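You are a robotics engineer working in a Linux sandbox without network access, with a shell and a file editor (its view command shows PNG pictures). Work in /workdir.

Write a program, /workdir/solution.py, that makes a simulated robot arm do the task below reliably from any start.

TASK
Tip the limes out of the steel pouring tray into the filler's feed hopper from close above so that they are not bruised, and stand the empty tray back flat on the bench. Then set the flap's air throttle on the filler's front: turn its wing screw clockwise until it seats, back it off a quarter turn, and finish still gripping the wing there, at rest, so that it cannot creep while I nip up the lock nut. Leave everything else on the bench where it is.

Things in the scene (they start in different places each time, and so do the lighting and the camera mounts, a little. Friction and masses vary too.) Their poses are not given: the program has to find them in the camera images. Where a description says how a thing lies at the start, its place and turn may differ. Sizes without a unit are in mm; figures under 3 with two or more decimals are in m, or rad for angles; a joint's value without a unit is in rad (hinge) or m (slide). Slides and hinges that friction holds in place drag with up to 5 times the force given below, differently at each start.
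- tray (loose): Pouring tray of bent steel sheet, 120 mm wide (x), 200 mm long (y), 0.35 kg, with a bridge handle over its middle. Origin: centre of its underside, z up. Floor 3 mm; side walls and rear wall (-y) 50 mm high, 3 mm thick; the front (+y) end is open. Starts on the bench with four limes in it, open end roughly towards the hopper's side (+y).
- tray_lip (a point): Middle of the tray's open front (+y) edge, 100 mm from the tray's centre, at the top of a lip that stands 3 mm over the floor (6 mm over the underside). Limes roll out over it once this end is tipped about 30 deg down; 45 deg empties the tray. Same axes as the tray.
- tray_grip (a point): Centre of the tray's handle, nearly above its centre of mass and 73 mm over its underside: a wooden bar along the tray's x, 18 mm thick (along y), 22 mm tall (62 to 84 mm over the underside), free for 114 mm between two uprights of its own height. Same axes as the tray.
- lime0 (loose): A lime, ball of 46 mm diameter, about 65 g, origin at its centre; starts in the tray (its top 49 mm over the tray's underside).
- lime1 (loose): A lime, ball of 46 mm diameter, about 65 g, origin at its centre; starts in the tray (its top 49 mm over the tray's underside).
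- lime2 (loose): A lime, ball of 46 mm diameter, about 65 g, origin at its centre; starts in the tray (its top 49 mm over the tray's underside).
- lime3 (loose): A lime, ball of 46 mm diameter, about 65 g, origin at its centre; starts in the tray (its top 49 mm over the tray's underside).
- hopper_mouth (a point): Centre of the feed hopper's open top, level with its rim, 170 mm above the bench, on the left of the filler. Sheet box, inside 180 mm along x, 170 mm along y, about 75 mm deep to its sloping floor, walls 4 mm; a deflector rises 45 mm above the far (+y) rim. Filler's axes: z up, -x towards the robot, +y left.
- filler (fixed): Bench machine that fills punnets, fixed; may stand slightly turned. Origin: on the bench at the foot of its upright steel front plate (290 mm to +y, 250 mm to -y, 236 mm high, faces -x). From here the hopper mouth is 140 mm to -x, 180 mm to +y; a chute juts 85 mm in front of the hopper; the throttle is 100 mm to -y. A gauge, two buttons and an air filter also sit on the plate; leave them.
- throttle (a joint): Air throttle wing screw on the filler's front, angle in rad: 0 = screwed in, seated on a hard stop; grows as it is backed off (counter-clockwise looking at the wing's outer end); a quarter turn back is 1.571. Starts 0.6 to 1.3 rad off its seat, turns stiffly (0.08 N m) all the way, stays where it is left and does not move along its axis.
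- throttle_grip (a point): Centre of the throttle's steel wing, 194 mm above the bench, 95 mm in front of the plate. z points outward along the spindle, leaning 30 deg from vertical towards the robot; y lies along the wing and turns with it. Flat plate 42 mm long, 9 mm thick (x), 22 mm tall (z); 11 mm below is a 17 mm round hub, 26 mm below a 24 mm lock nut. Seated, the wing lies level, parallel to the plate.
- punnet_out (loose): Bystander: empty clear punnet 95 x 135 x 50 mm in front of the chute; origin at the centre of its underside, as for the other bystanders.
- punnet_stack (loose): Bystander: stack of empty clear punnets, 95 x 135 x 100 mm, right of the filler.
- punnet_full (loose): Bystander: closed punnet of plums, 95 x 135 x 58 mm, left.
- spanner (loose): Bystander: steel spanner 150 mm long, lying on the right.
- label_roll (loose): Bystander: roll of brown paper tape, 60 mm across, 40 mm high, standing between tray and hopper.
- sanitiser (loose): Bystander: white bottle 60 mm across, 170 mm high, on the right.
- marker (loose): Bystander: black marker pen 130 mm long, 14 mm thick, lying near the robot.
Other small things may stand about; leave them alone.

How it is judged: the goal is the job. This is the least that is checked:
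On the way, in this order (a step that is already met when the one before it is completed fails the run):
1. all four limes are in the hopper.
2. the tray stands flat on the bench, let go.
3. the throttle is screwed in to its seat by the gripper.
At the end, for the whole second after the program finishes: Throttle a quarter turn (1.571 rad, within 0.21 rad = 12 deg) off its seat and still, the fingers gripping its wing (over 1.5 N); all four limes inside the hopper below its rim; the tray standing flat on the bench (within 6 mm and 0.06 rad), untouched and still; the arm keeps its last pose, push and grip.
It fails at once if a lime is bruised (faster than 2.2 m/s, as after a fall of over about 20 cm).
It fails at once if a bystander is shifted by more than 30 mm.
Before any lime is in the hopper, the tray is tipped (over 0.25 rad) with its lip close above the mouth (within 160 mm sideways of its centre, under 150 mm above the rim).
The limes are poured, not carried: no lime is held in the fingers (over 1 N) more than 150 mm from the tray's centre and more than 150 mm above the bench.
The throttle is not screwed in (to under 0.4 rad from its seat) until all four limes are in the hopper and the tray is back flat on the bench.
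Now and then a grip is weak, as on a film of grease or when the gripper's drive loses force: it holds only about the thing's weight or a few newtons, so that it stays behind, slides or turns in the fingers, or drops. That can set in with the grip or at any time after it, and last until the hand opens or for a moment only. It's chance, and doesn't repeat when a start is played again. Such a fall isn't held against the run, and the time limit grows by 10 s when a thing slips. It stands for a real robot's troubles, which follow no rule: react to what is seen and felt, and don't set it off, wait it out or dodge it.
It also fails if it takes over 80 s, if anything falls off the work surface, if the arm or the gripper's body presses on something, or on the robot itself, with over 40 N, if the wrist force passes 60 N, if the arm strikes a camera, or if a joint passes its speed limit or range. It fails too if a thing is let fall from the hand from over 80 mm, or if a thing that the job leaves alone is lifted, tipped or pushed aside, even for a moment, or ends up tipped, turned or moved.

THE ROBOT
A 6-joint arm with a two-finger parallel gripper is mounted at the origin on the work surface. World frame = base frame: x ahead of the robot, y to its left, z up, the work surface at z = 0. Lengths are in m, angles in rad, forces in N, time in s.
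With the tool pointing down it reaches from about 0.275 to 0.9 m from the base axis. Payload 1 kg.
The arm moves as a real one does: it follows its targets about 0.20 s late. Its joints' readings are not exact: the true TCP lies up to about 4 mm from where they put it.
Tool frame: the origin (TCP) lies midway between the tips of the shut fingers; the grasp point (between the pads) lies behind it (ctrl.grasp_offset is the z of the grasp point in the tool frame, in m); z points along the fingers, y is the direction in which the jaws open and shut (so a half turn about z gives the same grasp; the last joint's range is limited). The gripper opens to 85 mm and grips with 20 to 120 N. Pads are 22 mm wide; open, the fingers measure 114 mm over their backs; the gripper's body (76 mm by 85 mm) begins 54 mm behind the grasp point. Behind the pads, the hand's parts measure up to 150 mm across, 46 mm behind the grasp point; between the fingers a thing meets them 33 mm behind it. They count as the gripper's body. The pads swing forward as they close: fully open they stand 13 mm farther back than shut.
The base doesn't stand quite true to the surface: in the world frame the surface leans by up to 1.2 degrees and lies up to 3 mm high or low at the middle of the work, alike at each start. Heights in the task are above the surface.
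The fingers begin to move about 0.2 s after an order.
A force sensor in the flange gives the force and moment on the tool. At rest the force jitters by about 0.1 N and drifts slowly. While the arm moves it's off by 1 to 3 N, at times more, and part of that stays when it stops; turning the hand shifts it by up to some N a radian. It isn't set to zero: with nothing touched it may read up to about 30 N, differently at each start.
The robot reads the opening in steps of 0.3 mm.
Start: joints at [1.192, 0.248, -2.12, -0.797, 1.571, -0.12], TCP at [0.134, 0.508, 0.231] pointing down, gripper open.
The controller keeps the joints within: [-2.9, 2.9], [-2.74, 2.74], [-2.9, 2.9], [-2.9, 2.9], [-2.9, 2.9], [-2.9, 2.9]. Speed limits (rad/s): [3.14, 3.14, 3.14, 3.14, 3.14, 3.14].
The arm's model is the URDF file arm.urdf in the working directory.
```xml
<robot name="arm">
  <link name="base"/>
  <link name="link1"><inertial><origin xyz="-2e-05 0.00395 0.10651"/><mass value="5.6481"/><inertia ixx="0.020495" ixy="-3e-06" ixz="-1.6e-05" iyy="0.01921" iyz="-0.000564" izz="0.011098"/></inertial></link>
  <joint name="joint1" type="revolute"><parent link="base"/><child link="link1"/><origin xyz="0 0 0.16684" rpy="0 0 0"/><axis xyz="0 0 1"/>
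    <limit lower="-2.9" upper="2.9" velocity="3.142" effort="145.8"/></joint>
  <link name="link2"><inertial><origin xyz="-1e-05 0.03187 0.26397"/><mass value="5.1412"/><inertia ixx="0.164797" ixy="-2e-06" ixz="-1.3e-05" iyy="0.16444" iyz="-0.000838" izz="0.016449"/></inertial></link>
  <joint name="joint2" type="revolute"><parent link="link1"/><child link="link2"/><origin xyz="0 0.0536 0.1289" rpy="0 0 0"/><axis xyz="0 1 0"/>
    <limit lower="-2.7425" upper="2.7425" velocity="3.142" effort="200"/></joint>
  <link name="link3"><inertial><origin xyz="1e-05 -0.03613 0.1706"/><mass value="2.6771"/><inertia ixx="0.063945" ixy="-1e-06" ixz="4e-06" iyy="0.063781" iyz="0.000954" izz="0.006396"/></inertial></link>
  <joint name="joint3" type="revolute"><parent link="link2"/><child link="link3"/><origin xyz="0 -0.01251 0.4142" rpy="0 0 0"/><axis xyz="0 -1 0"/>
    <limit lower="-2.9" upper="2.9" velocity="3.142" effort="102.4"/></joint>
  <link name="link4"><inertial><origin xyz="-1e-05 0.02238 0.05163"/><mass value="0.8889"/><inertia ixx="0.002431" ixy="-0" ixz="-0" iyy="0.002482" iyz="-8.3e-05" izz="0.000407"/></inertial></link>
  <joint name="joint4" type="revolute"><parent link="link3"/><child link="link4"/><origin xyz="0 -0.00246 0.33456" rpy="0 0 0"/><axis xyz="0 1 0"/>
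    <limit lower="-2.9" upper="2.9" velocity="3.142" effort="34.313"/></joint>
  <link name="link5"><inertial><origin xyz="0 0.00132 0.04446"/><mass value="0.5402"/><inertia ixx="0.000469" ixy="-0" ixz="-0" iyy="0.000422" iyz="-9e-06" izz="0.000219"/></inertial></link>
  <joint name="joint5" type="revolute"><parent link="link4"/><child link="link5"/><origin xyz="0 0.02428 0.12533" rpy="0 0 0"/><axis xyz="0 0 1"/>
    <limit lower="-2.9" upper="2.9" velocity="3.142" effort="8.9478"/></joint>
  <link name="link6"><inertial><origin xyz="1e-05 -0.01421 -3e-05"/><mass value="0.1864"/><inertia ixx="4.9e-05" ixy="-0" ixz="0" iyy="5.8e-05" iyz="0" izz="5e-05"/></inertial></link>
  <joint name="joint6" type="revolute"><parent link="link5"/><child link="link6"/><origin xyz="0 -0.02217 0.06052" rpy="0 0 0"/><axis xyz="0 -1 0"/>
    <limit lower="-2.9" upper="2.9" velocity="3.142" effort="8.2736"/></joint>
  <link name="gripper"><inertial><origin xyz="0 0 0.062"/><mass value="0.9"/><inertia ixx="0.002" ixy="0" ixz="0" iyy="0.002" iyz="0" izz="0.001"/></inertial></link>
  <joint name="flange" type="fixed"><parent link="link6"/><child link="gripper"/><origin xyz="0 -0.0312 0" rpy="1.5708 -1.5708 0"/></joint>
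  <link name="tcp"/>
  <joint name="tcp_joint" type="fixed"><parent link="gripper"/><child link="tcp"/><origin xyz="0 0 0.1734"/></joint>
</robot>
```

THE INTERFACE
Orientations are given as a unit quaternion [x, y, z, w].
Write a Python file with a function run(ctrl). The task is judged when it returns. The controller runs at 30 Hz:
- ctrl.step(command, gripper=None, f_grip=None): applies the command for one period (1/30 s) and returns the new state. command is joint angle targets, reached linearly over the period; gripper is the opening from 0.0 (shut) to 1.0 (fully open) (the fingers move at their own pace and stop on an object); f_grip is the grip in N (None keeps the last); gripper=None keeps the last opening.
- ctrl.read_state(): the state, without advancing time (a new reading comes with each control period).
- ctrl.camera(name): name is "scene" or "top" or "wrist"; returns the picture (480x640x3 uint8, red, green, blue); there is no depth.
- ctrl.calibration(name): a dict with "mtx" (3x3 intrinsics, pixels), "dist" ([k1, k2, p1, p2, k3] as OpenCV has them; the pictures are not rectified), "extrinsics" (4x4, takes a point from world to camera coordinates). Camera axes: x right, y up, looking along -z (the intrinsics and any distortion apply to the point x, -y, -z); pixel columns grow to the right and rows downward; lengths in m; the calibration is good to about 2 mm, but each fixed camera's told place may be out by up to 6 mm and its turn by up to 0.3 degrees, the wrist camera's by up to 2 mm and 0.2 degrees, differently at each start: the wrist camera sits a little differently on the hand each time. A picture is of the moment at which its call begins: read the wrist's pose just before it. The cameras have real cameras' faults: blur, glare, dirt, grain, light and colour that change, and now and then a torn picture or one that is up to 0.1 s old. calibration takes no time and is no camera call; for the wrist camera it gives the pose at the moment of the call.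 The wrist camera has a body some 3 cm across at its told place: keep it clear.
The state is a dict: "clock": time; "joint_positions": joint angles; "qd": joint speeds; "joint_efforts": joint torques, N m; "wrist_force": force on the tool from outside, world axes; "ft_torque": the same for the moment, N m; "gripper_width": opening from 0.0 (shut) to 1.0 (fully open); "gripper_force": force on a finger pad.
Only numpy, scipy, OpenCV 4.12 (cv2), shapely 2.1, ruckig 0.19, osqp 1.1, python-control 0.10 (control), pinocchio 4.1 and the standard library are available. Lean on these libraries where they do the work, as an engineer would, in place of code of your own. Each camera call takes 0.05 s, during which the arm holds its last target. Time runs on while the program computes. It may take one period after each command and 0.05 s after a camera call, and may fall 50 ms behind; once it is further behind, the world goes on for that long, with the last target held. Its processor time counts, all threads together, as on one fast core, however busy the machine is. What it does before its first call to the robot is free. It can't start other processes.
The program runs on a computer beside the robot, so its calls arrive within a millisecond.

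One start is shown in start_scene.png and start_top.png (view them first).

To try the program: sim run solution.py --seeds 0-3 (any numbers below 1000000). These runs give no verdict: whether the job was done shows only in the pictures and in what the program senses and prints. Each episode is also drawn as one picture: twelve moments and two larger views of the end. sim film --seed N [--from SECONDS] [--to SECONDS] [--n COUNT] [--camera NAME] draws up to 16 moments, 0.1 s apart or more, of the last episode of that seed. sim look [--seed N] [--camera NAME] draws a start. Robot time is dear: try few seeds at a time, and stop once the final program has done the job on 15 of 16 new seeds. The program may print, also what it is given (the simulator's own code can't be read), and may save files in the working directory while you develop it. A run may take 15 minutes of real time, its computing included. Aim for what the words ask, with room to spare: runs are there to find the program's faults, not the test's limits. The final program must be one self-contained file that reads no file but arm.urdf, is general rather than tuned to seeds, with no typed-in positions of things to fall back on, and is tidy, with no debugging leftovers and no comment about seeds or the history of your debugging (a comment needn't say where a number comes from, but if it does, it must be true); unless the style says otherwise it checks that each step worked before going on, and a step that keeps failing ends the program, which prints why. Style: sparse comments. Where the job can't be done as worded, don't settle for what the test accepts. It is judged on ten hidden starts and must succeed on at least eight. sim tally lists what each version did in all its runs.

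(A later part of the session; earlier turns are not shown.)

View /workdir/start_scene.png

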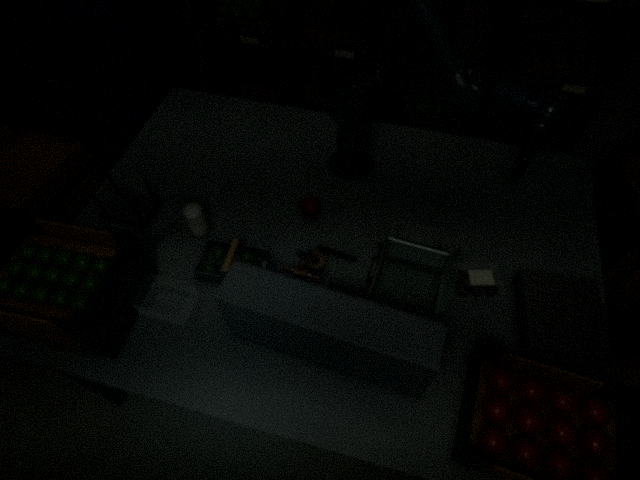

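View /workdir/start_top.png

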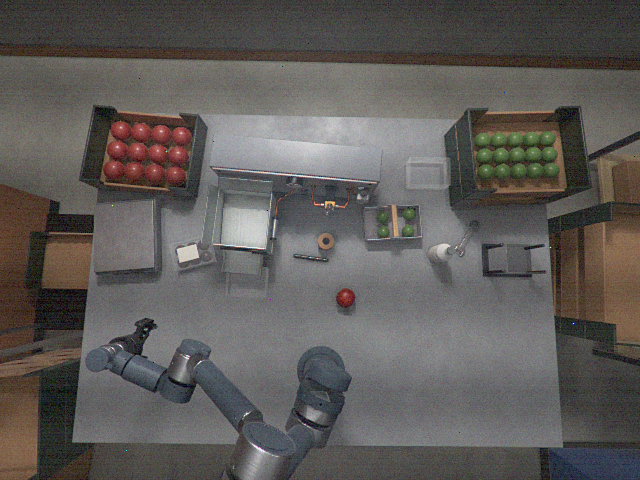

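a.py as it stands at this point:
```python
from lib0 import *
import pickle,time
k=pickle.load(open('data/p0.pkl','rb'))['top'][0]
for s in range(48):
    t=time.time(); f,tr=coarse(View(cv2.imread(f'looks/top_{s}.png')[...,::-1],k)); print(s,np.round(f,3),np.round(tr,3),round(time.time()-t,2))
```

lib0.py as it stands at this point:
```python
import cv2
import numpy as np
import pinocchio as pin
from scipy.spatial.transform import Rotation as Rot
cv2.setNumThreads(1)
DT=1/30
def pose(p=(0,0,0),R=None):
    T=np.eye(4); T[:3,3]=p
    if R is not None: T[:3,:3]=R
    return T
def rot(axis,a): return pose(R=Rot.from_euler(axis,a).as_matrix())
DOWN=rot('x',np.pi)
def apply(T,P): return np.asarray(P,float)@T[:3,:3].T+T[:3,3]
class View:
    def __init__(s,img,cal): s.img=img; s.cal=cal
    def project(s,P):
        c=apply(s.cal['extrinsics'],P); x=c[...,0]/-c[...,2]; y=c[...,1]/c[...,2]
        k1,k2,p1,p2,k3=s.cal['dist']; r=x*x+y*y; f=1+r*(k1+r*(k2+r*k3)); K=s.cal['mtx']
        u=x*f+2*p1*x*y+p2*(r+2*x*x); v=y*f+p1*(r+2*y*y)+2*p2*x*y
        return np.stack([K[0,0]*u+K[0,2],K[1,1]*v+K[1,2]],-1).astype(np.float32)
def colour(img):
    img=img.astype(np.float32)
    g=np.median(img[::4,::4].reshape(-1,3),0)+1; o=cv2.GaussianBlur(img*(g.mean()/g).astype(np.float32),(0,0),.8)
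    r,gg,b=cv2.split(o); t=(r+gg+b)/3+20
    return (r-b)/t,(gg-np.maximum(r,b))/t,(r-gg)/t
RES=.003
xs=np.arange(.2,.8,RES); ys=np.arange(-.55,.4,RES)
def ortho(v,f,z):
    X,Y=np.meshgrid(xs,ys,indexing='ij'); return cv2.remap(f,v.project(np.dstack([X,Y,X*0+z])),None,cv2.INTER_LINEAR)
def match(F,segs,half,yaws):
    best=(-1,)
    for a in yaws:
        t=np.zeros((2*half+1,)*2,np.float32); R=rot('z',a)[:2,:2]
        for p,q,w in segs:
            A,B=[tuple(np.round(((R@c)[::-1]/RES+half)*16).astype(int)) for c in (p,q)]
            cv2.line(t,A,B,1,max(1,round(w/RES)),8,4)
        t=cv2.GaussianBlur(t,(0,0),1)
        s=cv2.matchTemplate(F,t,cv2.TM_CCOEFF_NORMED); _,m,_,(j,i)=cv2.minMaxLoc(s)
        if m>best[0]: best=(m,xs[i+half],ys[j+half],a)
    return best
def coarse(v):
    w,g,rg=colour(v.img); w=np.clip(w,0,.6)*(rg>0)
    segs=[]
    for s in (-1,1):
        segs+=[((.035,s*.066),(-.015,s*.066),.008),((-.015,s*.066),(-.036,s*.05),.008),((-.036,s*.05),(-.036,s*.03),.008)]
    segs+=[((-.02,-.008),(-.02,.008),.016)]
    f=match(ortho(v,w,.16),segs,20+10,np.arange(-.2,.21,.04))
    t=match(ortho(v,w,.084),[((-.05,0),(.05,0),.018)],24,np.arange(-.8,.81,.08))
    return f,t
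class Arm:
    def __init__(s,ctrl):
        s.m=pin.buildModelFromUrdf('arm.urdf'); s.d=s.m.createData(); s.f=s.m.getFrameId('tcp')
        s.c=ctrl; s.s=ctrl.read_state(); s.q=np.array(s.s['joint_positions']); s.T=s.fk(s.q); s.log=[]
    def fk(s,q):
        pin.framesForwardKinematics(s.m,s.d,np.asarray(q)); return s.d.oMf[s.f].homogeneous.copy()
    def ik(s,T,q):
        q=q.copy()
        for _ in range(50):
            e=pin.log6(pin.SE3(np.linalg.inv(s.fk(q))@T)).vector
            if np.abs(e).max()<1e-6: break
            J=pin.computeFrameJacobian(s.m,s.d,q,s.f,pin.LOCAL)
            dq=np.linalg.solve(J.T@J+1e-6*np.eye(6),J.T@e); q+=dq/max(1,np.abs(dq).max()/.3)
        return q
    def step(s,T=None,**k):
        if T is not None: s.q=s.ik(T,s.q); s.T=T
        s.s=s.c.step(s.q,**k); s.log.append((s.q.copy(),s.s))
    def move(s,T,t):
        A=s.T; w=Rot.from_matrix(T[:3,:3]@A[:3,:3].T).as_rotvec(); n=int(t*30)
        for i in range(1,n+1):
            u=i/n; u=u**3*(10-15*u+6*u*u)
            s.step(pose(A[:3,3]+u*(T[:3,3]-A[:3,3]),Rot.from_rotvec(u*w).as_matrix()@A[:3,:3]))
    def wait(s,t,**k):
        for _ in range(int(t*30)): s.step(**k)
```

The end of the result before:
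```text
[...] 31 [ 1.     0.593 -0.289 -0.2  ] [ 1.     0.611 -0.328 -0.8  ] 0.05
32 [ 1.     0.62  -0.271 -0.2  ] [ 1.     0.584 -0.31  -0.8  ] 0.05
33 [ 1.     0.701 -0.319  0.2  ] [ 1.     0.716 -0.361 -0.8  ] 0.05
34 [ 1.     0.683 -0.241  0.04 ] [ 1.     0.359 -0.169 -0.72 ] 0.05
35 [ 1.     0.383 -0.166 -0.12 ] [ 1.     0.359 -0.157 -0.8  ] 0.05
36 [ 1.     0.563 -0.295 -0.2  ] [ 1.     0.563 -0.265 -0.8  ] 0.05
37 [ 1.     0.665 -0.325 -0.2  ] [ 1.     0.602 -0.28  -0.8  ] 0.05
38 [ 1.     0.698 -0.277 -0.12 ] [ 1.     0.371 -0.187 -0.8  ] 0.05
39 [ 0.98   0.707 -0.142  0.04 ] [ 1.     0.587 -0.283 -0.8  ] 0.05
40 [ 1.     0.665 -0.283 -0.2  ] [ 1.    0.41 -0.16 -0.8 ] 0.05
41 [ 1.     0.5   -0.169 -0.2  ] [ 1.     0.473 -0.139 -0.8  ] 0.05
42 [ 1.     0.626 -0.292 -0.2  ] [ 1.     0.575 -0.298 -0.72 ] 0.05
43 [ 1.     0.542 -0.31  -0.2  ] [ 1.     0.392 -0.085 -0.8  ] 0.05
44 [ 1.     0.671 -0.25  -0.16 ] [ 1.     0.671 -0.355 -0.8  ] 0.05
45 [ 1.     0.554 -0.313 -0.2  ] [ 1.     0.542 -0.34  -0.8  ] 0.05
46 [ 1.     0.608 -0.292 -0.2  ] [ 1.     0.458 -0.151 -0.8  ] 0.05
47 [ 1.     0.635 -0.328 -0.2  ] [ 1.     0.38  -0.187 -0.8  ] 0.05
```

```bash
cd /workdir; sed -i 's/^    best=(-1,)/    best=(-1,); F=(F+.03*(np.indices(F.shape).sum(0)%2)).astype(np.float32)/' lib0.py; python3 a.py
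```

```text
0 [ 0.549  0.602 -0.112 -0.16 ] [ 0.971  0.497 -0.229  0.32 ] 0.05
1 [ 0.598  0.566 -0.01   0.16 ] [ 0.872  0.515 -0.124  0.16 ] 0.05
2 [ 0.637  0.68  -0.121  0.   ] [ 0.971  0.344 -0.28  -0.48 ] 0.05
3 [ 0.669  0.698 -0.046  0.   ] [ 0.965  0.359 -0.31  -0.32 ] 0.05
4 [0.612 0.596 0.002 0.   ] [ 0.94   0.497 -0.136 -0.24 ] 0.05
5 [ 0.581  0.593 -0.055  0.   ] [ 0.971  0.422 -0.283 -0.4  ] 0.05
6 [0.666 0.662 0.017 0.   ] [ 0.94   0.437 -0.175  0.08 ] 0.05
7 [0.671 0.662 0.014 0.   ] [ 0.965  0.497 -0.22   0.4  ] 0.05
8 [ 0.645  0.626 -0.043  0.   ] [ 0.932  0.461 -0.247 -0.24 ] 0.05
9 [0.623 0.617 0.029 0.04 ] [ 0.953  0.479 -0.136  0.4  ] 0.05
10 [0.608 0.572 0.014 0.04 ] [ 0.968  0.53  -0.238 -0.   ] 0.05
11 [ 0.544  0.512  0.032 -0.16 ] [ 0.585  0.38  -0.271 -0.72 ] 0.05
12 [ 0.652  0.641 -0.073  0.04 ] [ 0.958  0.476 -0.175  0.48 ] 0.05
13 [ 0.548  0.557 -0.016  0.04 ] [ 0.957  0.44  -0.244 -0.16 ] 0.05
14 [ 0.576  0.698 -0.034  0.04 ] [ 0.917  0.551 -0.286  0.24 ] 0.05
15 [ 0.607  0.65  -0.118  0.04 ] [ 0.879  0.539 -0.256  0.08 ] 0.05
16 [0.537 0.509 0.011 0.   ] [ 0.935  0.443 -0.289 -0.   ] 0.05
17 [ 0.548  0.584 -0.07   0.   ] [ 0.97   0.356 -0.334 -0.4  ] 0.05
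18 [ 0.614  0.692 -0.112  0.04 ] [ 0.873  0.515 -0.199 -0.16 ] 0.05
19 [ 0.63   0.638  0.029 -0.16 ] [ 0.89   0.428 -0.319 -0.08 ] 0.05
20 [ 0.562  0.575  0.017 -0.04 ] [ 0.919  0.476 -0.193  0.08 ] 0.05
21 [ 0.594  0.602 -0.007  0.04 ] [ 0.958  0.533 -0.229  0.24 ] 0.05
22 [ 0.684  0.662 -0.013  0.04 ] [ 0.965  0.464 -0.178  0.16 ] 0.05
23 [ 0.581  0.686 -0.073  0.04 ] [ 0.908  0.548 -0.244  0.32 ] 0.05
24 [ 0.66   0.659 -0.085  0.   ] [ 0.964  0.5   -0.262 -0.08 ] 0.05
25 [ 0.586  0.614  0.02  -0.04 ] [ 0.914  0.503 -0.166 -0.24 ] 0.05
26 [0.678 0.614 0.008 0.   ] [ 0.955  0.455 -0.265 -0.32 ] 0.05
27 [ 0.582  0.662  0.011 -0.04 ] [ 0.939  0.566 -0.307 -0.64 ] 0.05
28 [ 0.594  0.668 -0.049  0.04 ] [ 0.903  0.473 -0.16  -0.   ] 0.05
29 [ 0.702  0.626 -0.031  0.   ] [ 0.956  0.545 -0.193  0.16 ] 0.05
30 [ 0.658  0.632 -0.055  0.   ] [ 0.939  0.482 -0.232 -0.32 ] 0.05
31 [ 0.612  0.641 -0.058 -0.04 ] [ 0.931  0.404 -0.214 -0.   ] 0.05
32 [0.649 0.65  0.008 0.04 ] [ 0.952  0.473 -0.088  0.16 ] 0.05
33 [ 0.711  0.632 -0.049 -0.16 ] [ 0.953  0.545 -0.193  0.08 ] 0.05
34 [ 0.648  0.647  0.002 -0.04 ] [ 0.918  0.539 -0.199 -0.24 ] 0.05
35 [ 0.601  0.635 -0.076  0.04 ] [ 0.967  0.512 -0.28   0.56 ] 0.05
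36 [ 0.483  0.623 -0.049  0.   ] [ 0.943  0.497 -0.097  0.4  ] 0.05
37 [ 0.681  0.644 -0.013  0.04 ] [ 0.948  0.452 -0.304 -0.32 ] 0.05
38 [ 0.694  0.632 -0.016  0.   ] [ 0.926  0.554 -0.217 -0.24 ] 0.05
39 [ 0.54   0.548 -0.049 -0.04 ] [ 0.853  0.407 -0.238 -0.64 ] 0.05
40 [ 0.619  0.668 -0.058  0.12 ] [ 0.961  0.425 -0.292  0.08 ] 0.05
41 [ 0.439  0.515 -0.232 -0.08 ] [ 0.95   0.521 -0.313 -0.32 ] 0.05
42 [ 0.569  0.683 -0.064  0.   ] [ 0.946  0.47  -0.151  0.16 ] 0.05
43 [0.66  0.671 0.005 0.   ] [ 0.967  0.398 -0.229 -0.   ] 0.05
44 [ 0.56   0.572 -0.004  0.16 ] [ 0.94   0.467 -0.052 -0.   ] 0.04
45 [ 0.691  0.644 -0.034  0.04 ] [ 0.965  0.425 -0.19  -0.16 ] 0.05
46 [ 0.601  0.596 -0.025  0.   ] [ 0.965  0.467 -0.247 -0.   ] 0.05
47 [0.591 0.653 0.005 0.   ] [ 0.964  0.446 -0.319  0.24 ] 0.05
```

```bash
cd /workdir; cat lib0.py p1.py > r.py; sim run r.py --seeds 1-2; cat > show.py <<'E'
import pickle,sys,cv2,numpy as np
D=pickle.load(open(sys.argv[1],'rb'))
im=[np.median(D[n]['imgs'],0).astype(np.uint8) for n in ('hop','w0','w1','w2','w3','t0')]
cv2.imwrite(sys.argv[2],np.vstack([np.hstack(im[:3]),np.hstack(im[3:])])[...,::-1])
E
ls data; i=0; for f in data/c_*; do python3 show.py $f m$i.png; i=$((i+1)); done
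```

View /workdir/m0.png

View /workdir/m1.png

```text
seed 1: ran (15.7 s, 0.05 s of it while the program computed)
  peaks (forces smoothed over 0.04 s; joint_speed as a share of its limit): {'wrist_N': 0.81, 'joint_speed': 0.72}
  printed:
    (0.6018877029418945, np.float64(0.5660000000000003), np.float64(-0.009999999999999565), np.float64(0.1600000000000001)) (0.8715423345565796, np.float64(0.5150000000000003), np.float64(-0.12399999999999967), np.float64(0.15999999999999948))
seed 2: ran (15.65 s)
  peaks (forces smoothed over 0.04 s; joint_speed as a share of its limit): {'wrist_N': 0.9, 'joint_speed': 0.65}
  printed:
    (0.6487781405448914, np.float64(0.6920000000000004), np.float64(-0.12699999999999967), np.float64(0.040000000000000036)) (0.9779224395751953, np.float64(0.36200000000000015), np.float64(-0.3009999999999998), np.float64(-0.4800000000000002))
seed 1 drawn, picture: /workdir/pics/film_3_1.png
seed 2 drawn, picture: /workdir/pics/film_3_2.png
2 run
c_566_515.pkl
c_692_362.pkl
p0.pkl
```

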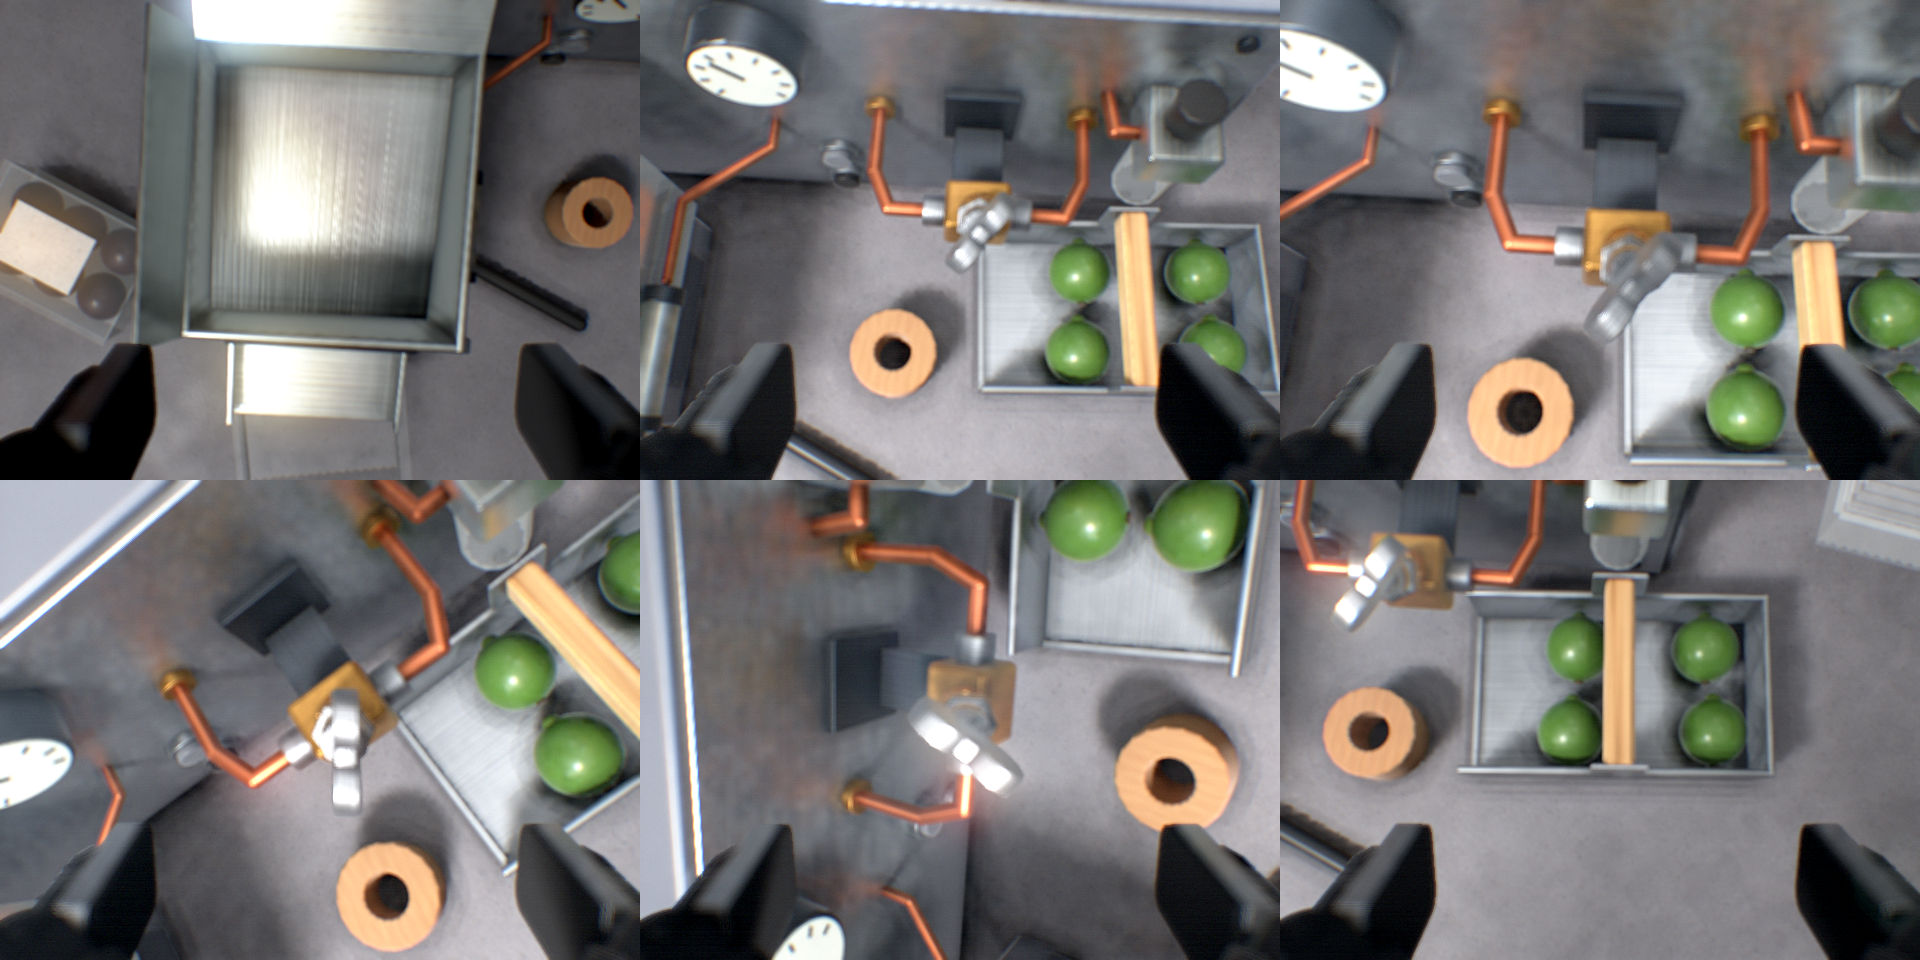

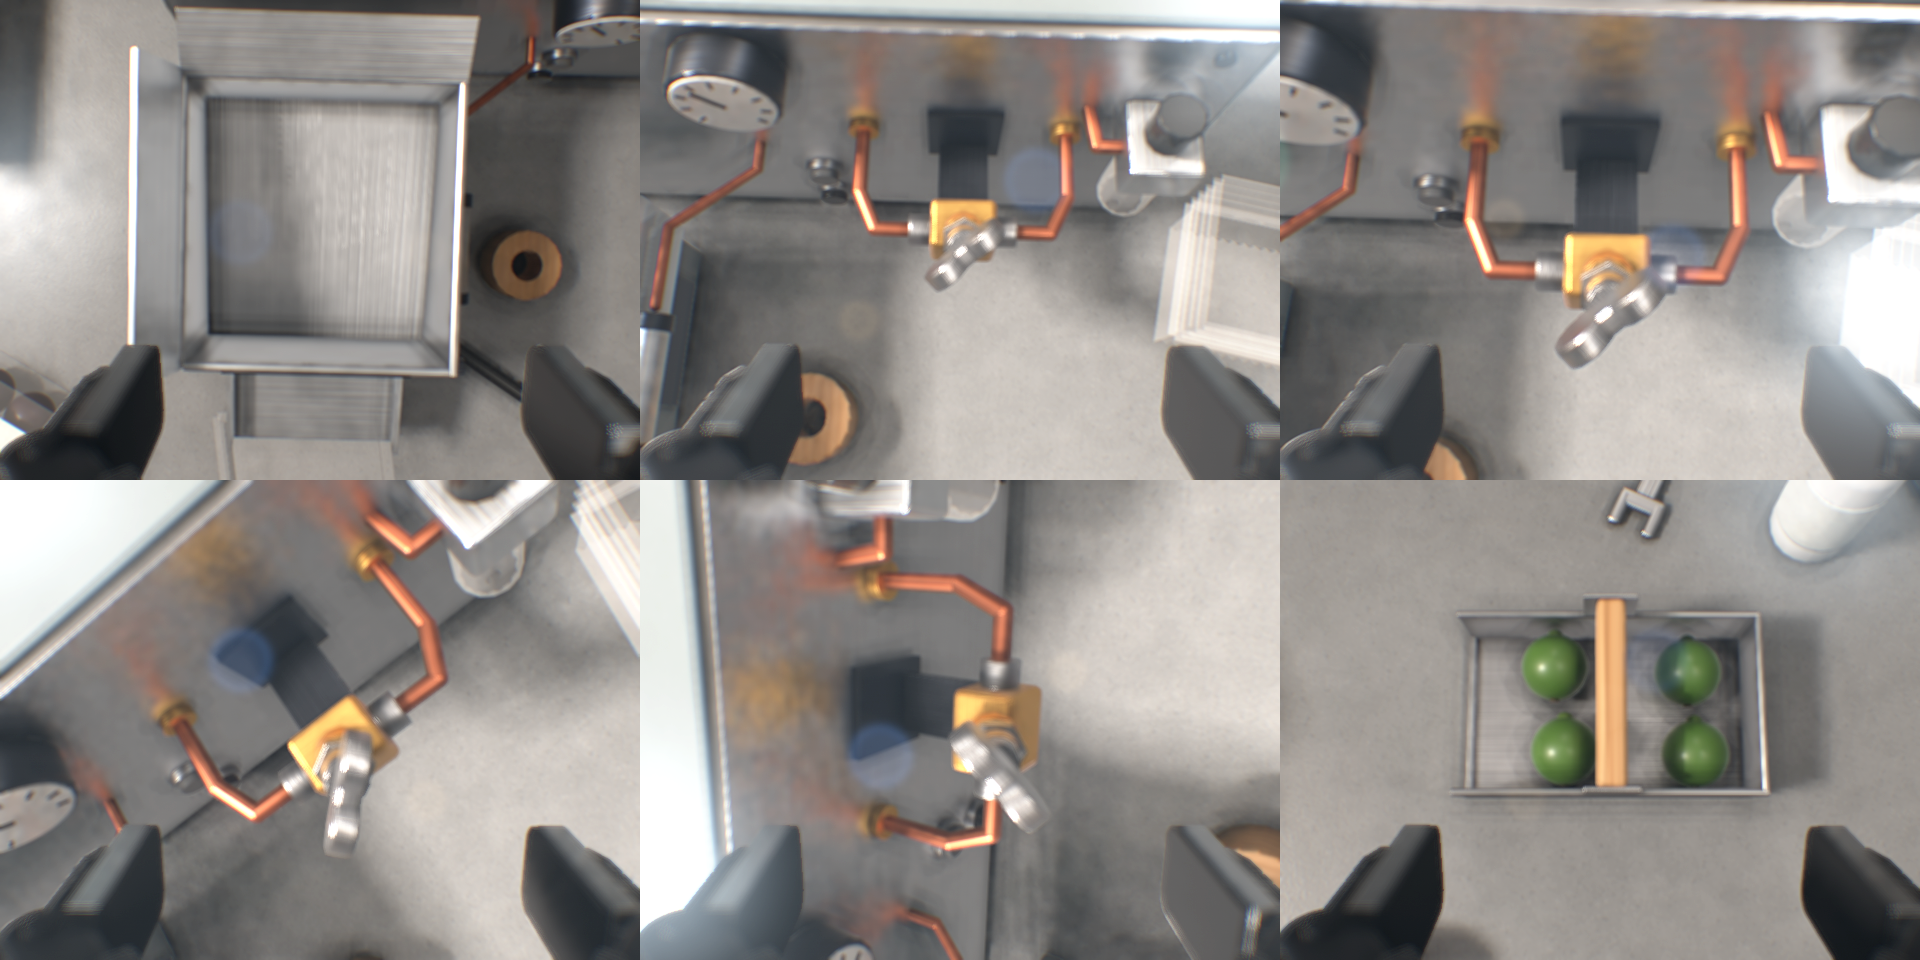

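```bash
cd /workdir; cat > a.py <<'E'
from lib0 import *
import pickle
from scipy.optimize import least_squares
np.set_printoptions(precision=4,suppress=True,linewidth=150)
D=pickle.load(open('data/c_692_362.pkl','rb'))
pts={'w0':((640,0),[(863,130),(860,190),(874,229),(908,229),(1066,136),(1067,196),(1054,233),(1018,233),(963,253)]),
'w1':((1280,0),[(1479,144),(1473,217),(1489,269),(1536,269),(1737,151),(1740,226),(1722,276),(1677,275),(1610,318)]),
'w2':((0,480),[(181,723),(214,788),(255,814),(286,790),(373,567),(428,625),(438,679),(401,706),(346,795)]),
'w3':((640,480),[(885,824),(948,843),(992,838),(993,800),(881,581),(957,582),(1003,610),(1002,659),(1001,781)])}
P=[]
for i in range(9):
    f=lambda p:np.concatenate([View(None,D[n]['cal']).project(p).astype(float)-(np.array(v[1][i])-v[0]) for n,v in pts.items()])
    r=least_squares(f,[.66,-.12,.16],diff_step=1e-3); P.append(r.x); print(r.x,np.abs(r.fun).max())
P=np.array(P); d=(P[:4]-P[4:8]).sum(0); yaw=np.arctan2(-d[0],d[1]); print(yaw)
print((P-P[8]*[1,1,0])@rot('z',yaw)[:3,:3])
for fn in ('data/c_692_362.pkl','data/c_566_515.pkl'):
  D=pickle.load(open(fn,'rb'))
  for n in ('hop','w0','w1','w2','w3','t0'):
    print(n,(np.linalg.inv(D[n]['T'])@np.linalg.inv(D[n]['cal']['extrinsics']))[:3,3],D[n]['T'][:3,3]-D[n]['cmd'][:3,3])
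L=D['log']
for i in range(0,len(L),8): print(i,L[i][1]['joint_positions']-L[i][0],L[i][1]['wrist_force'].round(1),L[i][1]['ft_torque'].round(3),round(L[i][1]['gripper_width'],3),L[i][1]['gripper_force'])
im=[np.median(D[n]['imgs'],0).astype(np.uint8) for n in ('shut',)]
D2=pickle.load(open('data/c_692_362.pkl','rb'))
im+=[np.median(D2['shut']['imgs'],0).astype(np.uint8)]
for i,d in zip(im,(D,D2)):
    for p in ([0,0,0],[.011,0,0],[-.011,0,0]):
        u=View(None,d['shut']['cal']).project(apply(d['shut']['T'],p)); cv2.circle(i,tuple(u.astype(int)),2,(255,0,0),-1)
cv2.imwrite('m.png',np.hstack(im)[...,::-1])
E
python3 a.py
```

View /workdir/m.png

View /workdir/pics/film_3_1.png

```text
[ 0.7062 -0.07    0.1439] 2.637451171875
[ 0.6703 -0.0705  0.146 ] 3.723724365234375
[ 0.6486 -0.0796  0.1456] 2.550994873046875
[ 0.6482 -0.0988  0.149 ] 3.202423095703125
[ 0.7054 -0.1837  0.1485] 2.686676025390625
[ 0.6727 -0.1859  0.1414] 2.8910675048828125
[ 0.6494 -0.1766  0.1464] 3.143310546875
[ 0.6491 -0.1578  0.1458] 2.419952392578125
[ 0.6228 -0.1288  0.1981] 2.9010009765625
0.008445149185242687
[[ 0.0839  0.058   0.1439]
 [ 0.048   0.0578  0.146 ]
 [ 0.0263  0.0489  0.1456]
 [ 0.0257  0.0298  0.149 ]
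 [ 0.0822 -0.0556  0.1485]
 [ 0.0494 -0.0576  0.1414]
 [ 0.0262 -0.0481  0.1464]
 [ 0.0261 -0.0293  0.1458]
 [ 0.      0.      0.1981]]
hop [ 0.0654 -0.0069 -0.1417] [-0.0001  0.0001 -0.0001]
w0 [ 0.0654 -0.0069 -0.1417] [0.0001 0.0001 0.0002]
w1 [ 0.0654 -0.0069 -0.1417] [-0.     -0.      0.0002]
w2 [ 0.0654 -0.0069 -0.1417] [ 0. -0.  0.]
w3 [ 0.0654 -0.0068 -0.1417] [0. 0. 0.]
t0 [ 0.0654 -0.0068 -0.1417] [ 0.0002 -0.0001  0.0002]
hop [ 0.0654 -0.0068 -0.1417] [-0.0001  0.      0.0001]
w0 [ 0.0654 -0.0069 -0.1417] [0.0001 0.0001 0.0002]
w1 [ 0.0654 -0.0069 -0.1417] [-0.      0.      0.0001]
w2 [ 0.0654 -0.0068 -0.1417] [-0.  0.  0.]
w3 [ 0.0654 -0.0069 -0.1417] [-0.  0.  0.]
t0 [ 0.0654 -0.0069 -0.1417] [-0.      0.0001 -0.0001]
0 [ 0.  0.  0. -0. -0. -0.] [  1.6 -11.3  -5.3] [-0.127  0.024 -0.123] 0.998 0.0
8 [ 0.0123  0.0128  0.0071 -0.0014  0.0022 -0.0097] [  1.7 -10.7  -5.4] [-0.112  0.055 -0.123] 0.998 0.0
16 [ 0.0438  0.048   0.0255 -0.0084  0.0068 -0.0341] [  0.4 -10.3  -5.3] [-0.1    0.059 -0.114] 0.998 0.0
24 [ 0.0833  0.08    0.0296 -0.026   0.0107 -0.0551] [ -0.8 -11.2  -5.7] [-0.112  0.083 -0.129] 0.998 0.0
32 [ 0.1152  0.0831  0.0081 -0.0448  0.0109 -0.0604] [ -0.2 -11.3  -6.1] [-0.121  0.132 -0.159] 0.998 0.0
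40 [ 0.1196  0.0529 -0.025  -0.0458  0.0071 -0.0544] [ -4. -13.  -6.] [-0.137  0.192 -0.183] 0.998 0.0
48 [ 0.0909  0.0173 -0.0388 -0.0311  0.0033 -0.0425] [ -5.1 -12.9  -5.2] [-0.102  0.208 -0.204] 0.998 0.0
56 [ 0.0458 -0.0008 -0.0291 -0.0148  0.0012 -0.024 ] [ -4.8 -11.2  -6.3] [-0.076  0.231 -0.197] 0.998 0.0
64 [ 0.0098 -0.0025 -0.0079 -0.0032  0.0003 -0.0056] [ -7.1 -11.8  -5.7] [-0.062  0.26  -0.213] 0.998 0.0
72 [ 0.0009 -0.0025 -0.0012 -0.0001  0.0002 -0.0004] [ -7.2 -11.   -6.4] [-0.037  0.283 -0.204] 0.998 0.0
80 [ 0.0002 -0.0009 -0.0003  0.      0.0001 -0.    ] [ -7.3 -11.4  -6.3] [-0.04   0.273 -0.197] 0.998 0.0
88 [ 0.0068  0.003   0.0085  0.0095 -0.0002  0.0071] [ -7.3 -11.3  -6. ] [-0.031  0.274 -0.203] 0.998 0.0
96 [ 0.0674  0.0256  0.0766  0.0909 -0.0086  0.0669] [ -6.6 -10.4  -6.4] [ 0.017  0.297 -0.186] 0.998 0.0
104 [ 0.1539  0.0065  0.1298  0.1938 -0.0425  0.1468] [ -7.3 -10.2  -7.1] [ 0.012  0.34  -0.199] 0.998 0.0
112 [ 0.1848 -0.0728  0.1042  0.232  -0.0837  0.1661] [ -6.9 -11.7  -6.8] [-0.032  0.39  -0.204] 0.998 0.0
120 [ 0.1139 -0.0834  0.0426  0.149  -0.0679  0.0992] [ -7.4 -12.   -7.5] [-0.048  0.459 -0.228] 0.998 0.0
128 [ 0.0221 -0.0203  0.0101  0.0337 -0.0192  0.0212] [ -7.1 -11.7  -7.6] [-0.046  0.485 -0.218] 0.998 0.0
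136 [ 0.0016 -0.0025  0.0019  0.0029 -0.0023  0.0015] [ -7.8 -12.3  -7.6] [-0.005  0.483 -0.219] 0.998 0.0
144 [ 0.0005 -0.0006  0.0004  0.0004 -0.0004  0.0001] [ -7.8 -11.1  -7.4] [-0.01   0.477 -0.203] 0.998 0.0
152 [-0.0032 -0.022   0.0016  0.0236  0.0014 -0.003 ] [ -7.8 -11.4  -7. ] [-0.007  0.474 -0.209] 0.998 0.0
160 [-0.0182 -0.1103  0.0014  0.1129  0.0088 -0.0143] [ -7.9 -11.5  -7.9] [-0.003  0.49  -0.22 ] 0.998 0.0
168 [-0.0182 -0.1099 -0.0125  0.105   0.0089 -0.0141] [ -8.4 -11.7  -8.5] [-0.005  0.501 -0.202] 0.998 0.0
176 [-0.0074 -0.0232 -0.0063  0.0255  0.0039 -0.0043] [ -7.2 -10.9  -7.9] [-0.013  0.481 -0.197] 0.998 0.0
184 [-0.0015 -0.0015 -0.0009  0.0014  0.0009 -0.0005] [ -7.8 -11.7  -7.9] [-0.009  0.478 -0.207] 0.998 0.0
192 [-0.0002 -0.0005 -0.0002  0.      0.0002 -0.0001] [ -7.5 -11.9  -7.4] [-0.007  0.484 -0.218] 0.998 0.0
200 [ 0.     -0.     -0.     -0.      0.     -0.0374] [ -8.1 -11.7  -7.3] [-0.008  0.478 -0.209] 0.998 0.0
208 [ 0.     -0.     -0.     -0.      0.     -0.1905] [ -8.4 -11.9  -7.1] [ 0.     0.477 -0.214] 0.998 0.0
216 [ 0.     -0.      0.     -0.      0.     -0.2051] [-10.6  -9.7  -8.3] [ 0.021  0.488 -0.228] 0.998 0.0
224 [ 0.    -0.    -0.    -0.     0.    -0.055] [-11.   -9.1  -8.5] [ 0.043  0.488 -0.249] 0.998 0.0
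232 [ 0.     -0.     -0.     -0.      0.     -0.0037] [-11.3  -8.4  -9. ] [ 0.04   0.482 -0.234] 0.998 0.0
240 [ 0.     -0.     -0.     -0.      0.     -0.0001] [-11.4  -8.2  -8.7] [ 0.042  0.49  -0.237] 0.998 0.0
248 [ 0.     -0.     -0.     -0.      0.     -0.0464] [-10.8  -7.9  -8.9] [ 0.045  0.498 -0.231] 0.998 0.0
256 [ 0.     -0.     -0.     -0.      0.     -0.2368] [-11.3  -6.9  -8.8] [ 0.045  0.491 -0.221] 0.998 0.0
264 [ 0.     -0.     -0.     -0.      0.     -0.2549] [-11.5  -5.8  -8.7] [ 0.065  0.486 -0.214] 0.998 0.0
272 [ 0.     -0.     -0.     -0.      0.     -0.0683] [-9.7 -2.7 -7.7] [ 0.051  0.464 -0.168] 0.998 0.0
280 [ 0.     -0.     -0.     -0.      0.     -0.0047] [-10.1  -2.9  -8.5] [ 0.057  0.461 -0.168] 0.998 0.0
288 [ 0.     -0.     -0.     -0.      0.     -0.0002] [-10.   -2.8  -8.3] [ 0.049  0.464 -0.158] 0.998 0.0
296 [ 0.0071  0.0079  0.0007 -0.0111 -0.0042  0.0358] [-10.   -3.   -8.5] [ 0.056  0.456 -0.157] 0.998 0.0
304 [ 0.0464  0.0559  0.0021 -0.0808 -0.0236  0.2273] [-10.1  -2.5  -9.2] [ 0.076  0.46  -0.17 ] 0.998 0.0
312 [ 0.0729  0.0938 -0.0137 -0.1528 -0.0217  0.4046] [-10.9  -5.9  -9.2] [ 0.062  0.474 -0.197] 0.998 0.0
320 [ 0.0649  0.0758 -0.0235 -0.1364 -0.0025  0.4006] [-10.1  -8.2  -8.9] [ 0.014  0.456 -0.229] 0.998 0.0
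328 [ 0.0357  0.0338 -0.015  -0.0642  0.0051  0.2244] [ -8.1 -11.2  -8. ] [-0.031  0.429 -0.232] 0.998 0.0
336 [ 0.0089  0.0066 -0.0049 -0.0144  0.0009  0.0407] [ -7.  -12.4  -7.2] [-0.026  0.419 -0.217] 0.998 0.0
344 [ 0.0021  0.0013 -0.0014 -0.0025  0.      0.0028] [ -7.5 -11.2  -6.4] [-0.024  0.401 -0.198] 0.998 0.0
352 [ 0.0004  0.0003 -0.0003 -0.0006  0.      0.0002] [ -7.8 -11.1  -6.8] [-0.016  0.406 -0.201] 0.998 0.0
360 [-0.     -0.      0.     -0.0001 -0.      0.    ] [ -7.5 -11.2  -6.7] [-0.023  0.406 -0.205] 0.962 0.0
368 [-0.     -0.     -0.     -0.0001 -0.      0.    ] [ -7.3 -11.3  -6.8] [-0.023  0.409 -0.204] 0.513 0.0
376 [-0.      0.     -0.     -0.0001 -0.     -0.    ] [ -7.3 -11.1  -6.9] [-0.017  0.406 -0.203] 0.024 0.0
384 [-0.      0.     -0.     -0.0001 -0.     -0.    ] [ -7.4 -11.   -6.7] [-0.022  0.409 -0.202] 0.0 0.0
```

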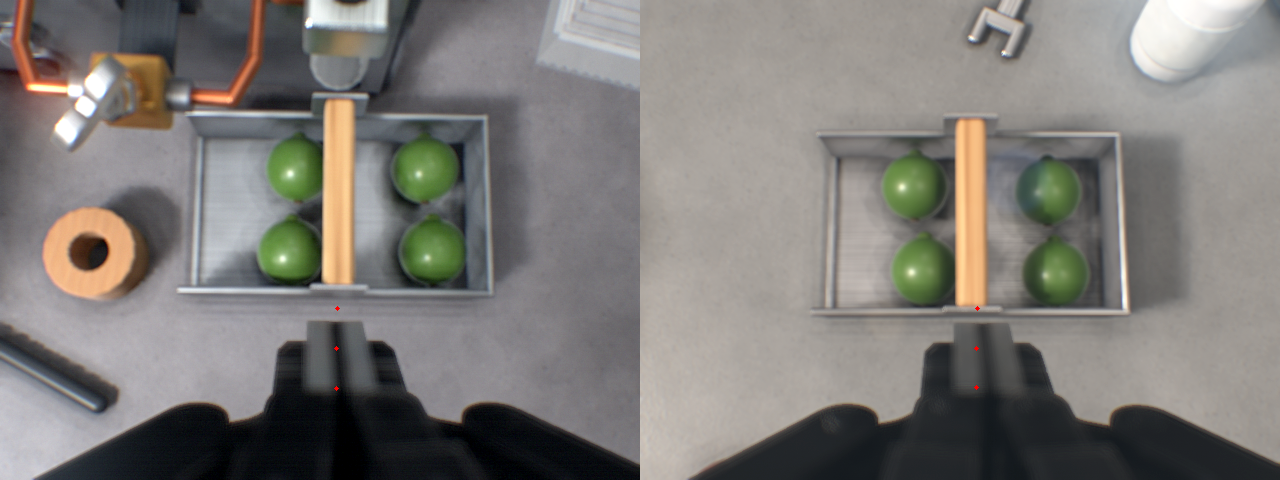

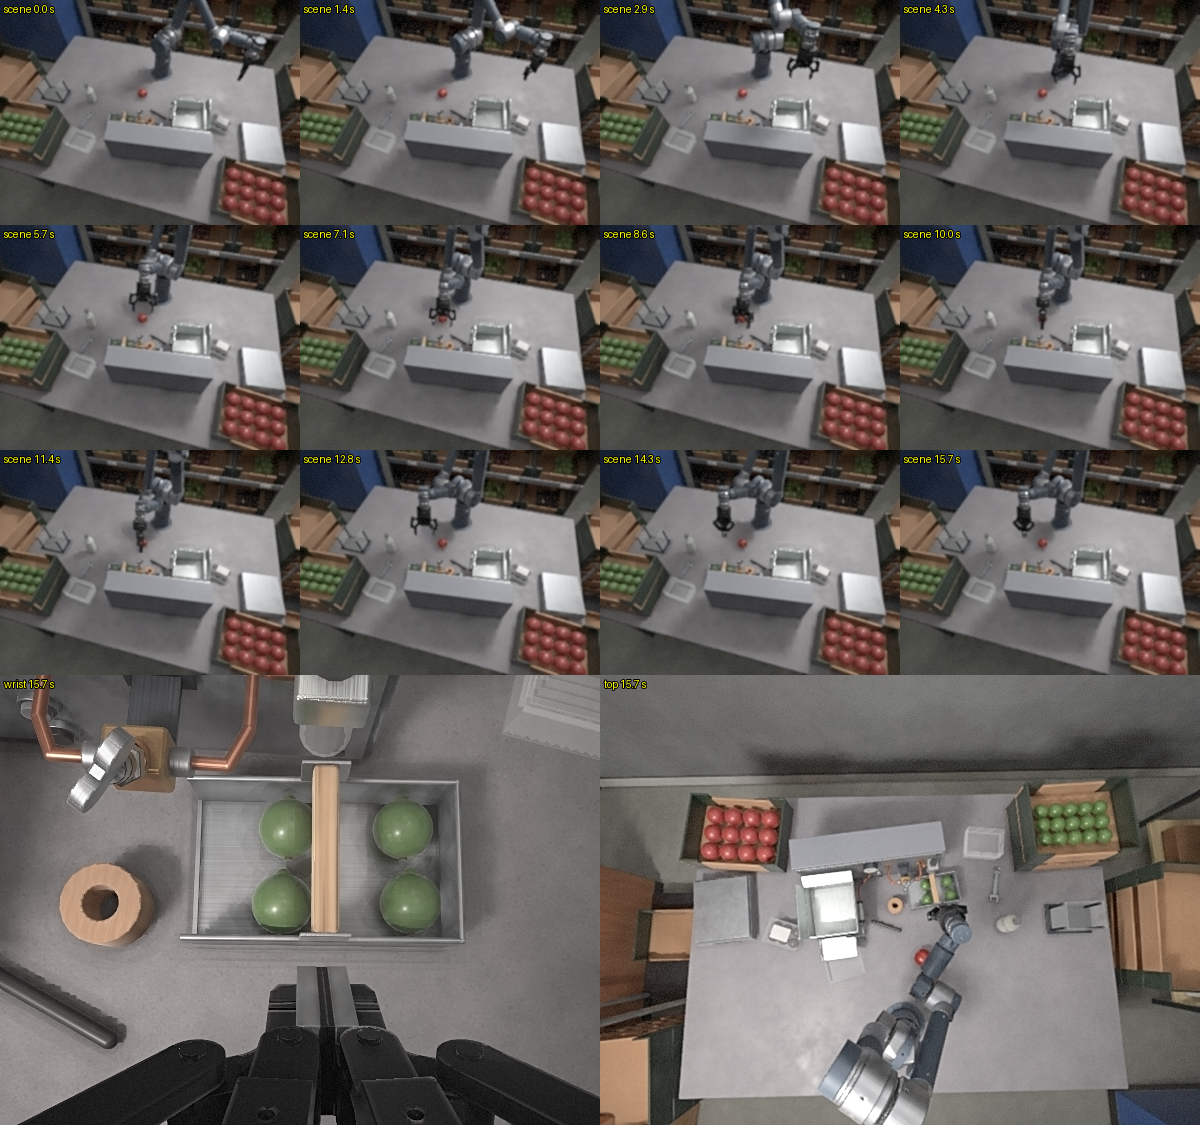

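```bash
cd /workdir; cat > a.py <<'E'
from lib0 import *
import pickle
from scipy.optimize import least_squares
np.set_printoptions(precision=4,suppress=True,linewidth=150)
D=pickle.load(open('data/c_692_362.pkl','rb'))
F=pose([.6487,-.1282,0])@rot('z',.0084)@pose([.0675,.1,0])
def tri(D,F,obs):
    f=lambda p:np.concatenate([View(None,D[n]['cal']).project(p).astype(float)-np.array(v) for n,v in obs.items()])
    r=least_squares(f,[.66,-.12,.16],diff_step=1e-3); return apply(np.linalg.inv(F),r.x),np.abs(r.fun).max()
print('bowl bottom',tri(D,F,{'w0':(482,192),'w1':(523,216),'w2':(487,82)}))
print('knob top',tri(D,F,{'w0':(542,116),'w1':(620,130)}))
print('block front left top',tri(D,F,{'w0':(490,172),'w1':(545,200),'w2':(487,60)}))
print('gauge c',tri(D,F,{'w0':(83,103),'hop':(612,32),'w1':(0,108)}))
print('gauge pipe b1',tri(D,F,{'w0':(119,167),'hop':(531,66),'w1':(70,188),'w2':(100,309)}))
def box(lo,hi):
    import itertools
    V=np.array(list(itertools.product(*zip(lo,hi))))
    return [(V[i],V[j]) for i in range(8) for j in range(i) if (V[i]!=V[j]).sum()==1]
out=[]
for n in ('hop','w0','w2','scene'):
    im=np.median(D[n]['imgs'],0).astype(np.uint8); v=View(None,D[n]['cal'])
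    if n=='scene': im=np.clip(im*2.,0,255).astype(np.uint8)
    for e in box((-.23,.095,.17),(-.05,.265,.1701))+box((0,-.25,0),(.001,.29,.236))+box((-.055,-.23,.10),(0,-.185,.22)):
        P=v.project(apply(F,np.linspace(*e,10))); cv2.polylines(im,[P.astype(np.int32)],False,(255,0,0))
    out.append(im)
cv2.imwrite('m.png',np.vstack([np.hstack(out[:2]),np.hstack(out[2:])])[...,::-1])
E
python3 a.py
```

View /workdir/m.png

```text
bowl bottom (array([-0.0224, -0.2021,  0.0954]), np.float64(1.754486083984375))
knob top (array([-0.0155, -0.2088,  0.1831]), np.float64(1.530792236328125))
block front left top (array([-0.0249, -0.2003,  0.1281]), np.float64(3.315460205078125))
gauge c (array([-0.0234,  0.0163,  0.1993]), np.float64(2.587686538696289))
gauge pipe b1 (array([-0.013 ,  0.0278,  0.109 ]), np.float64(27.2076416015625))
```

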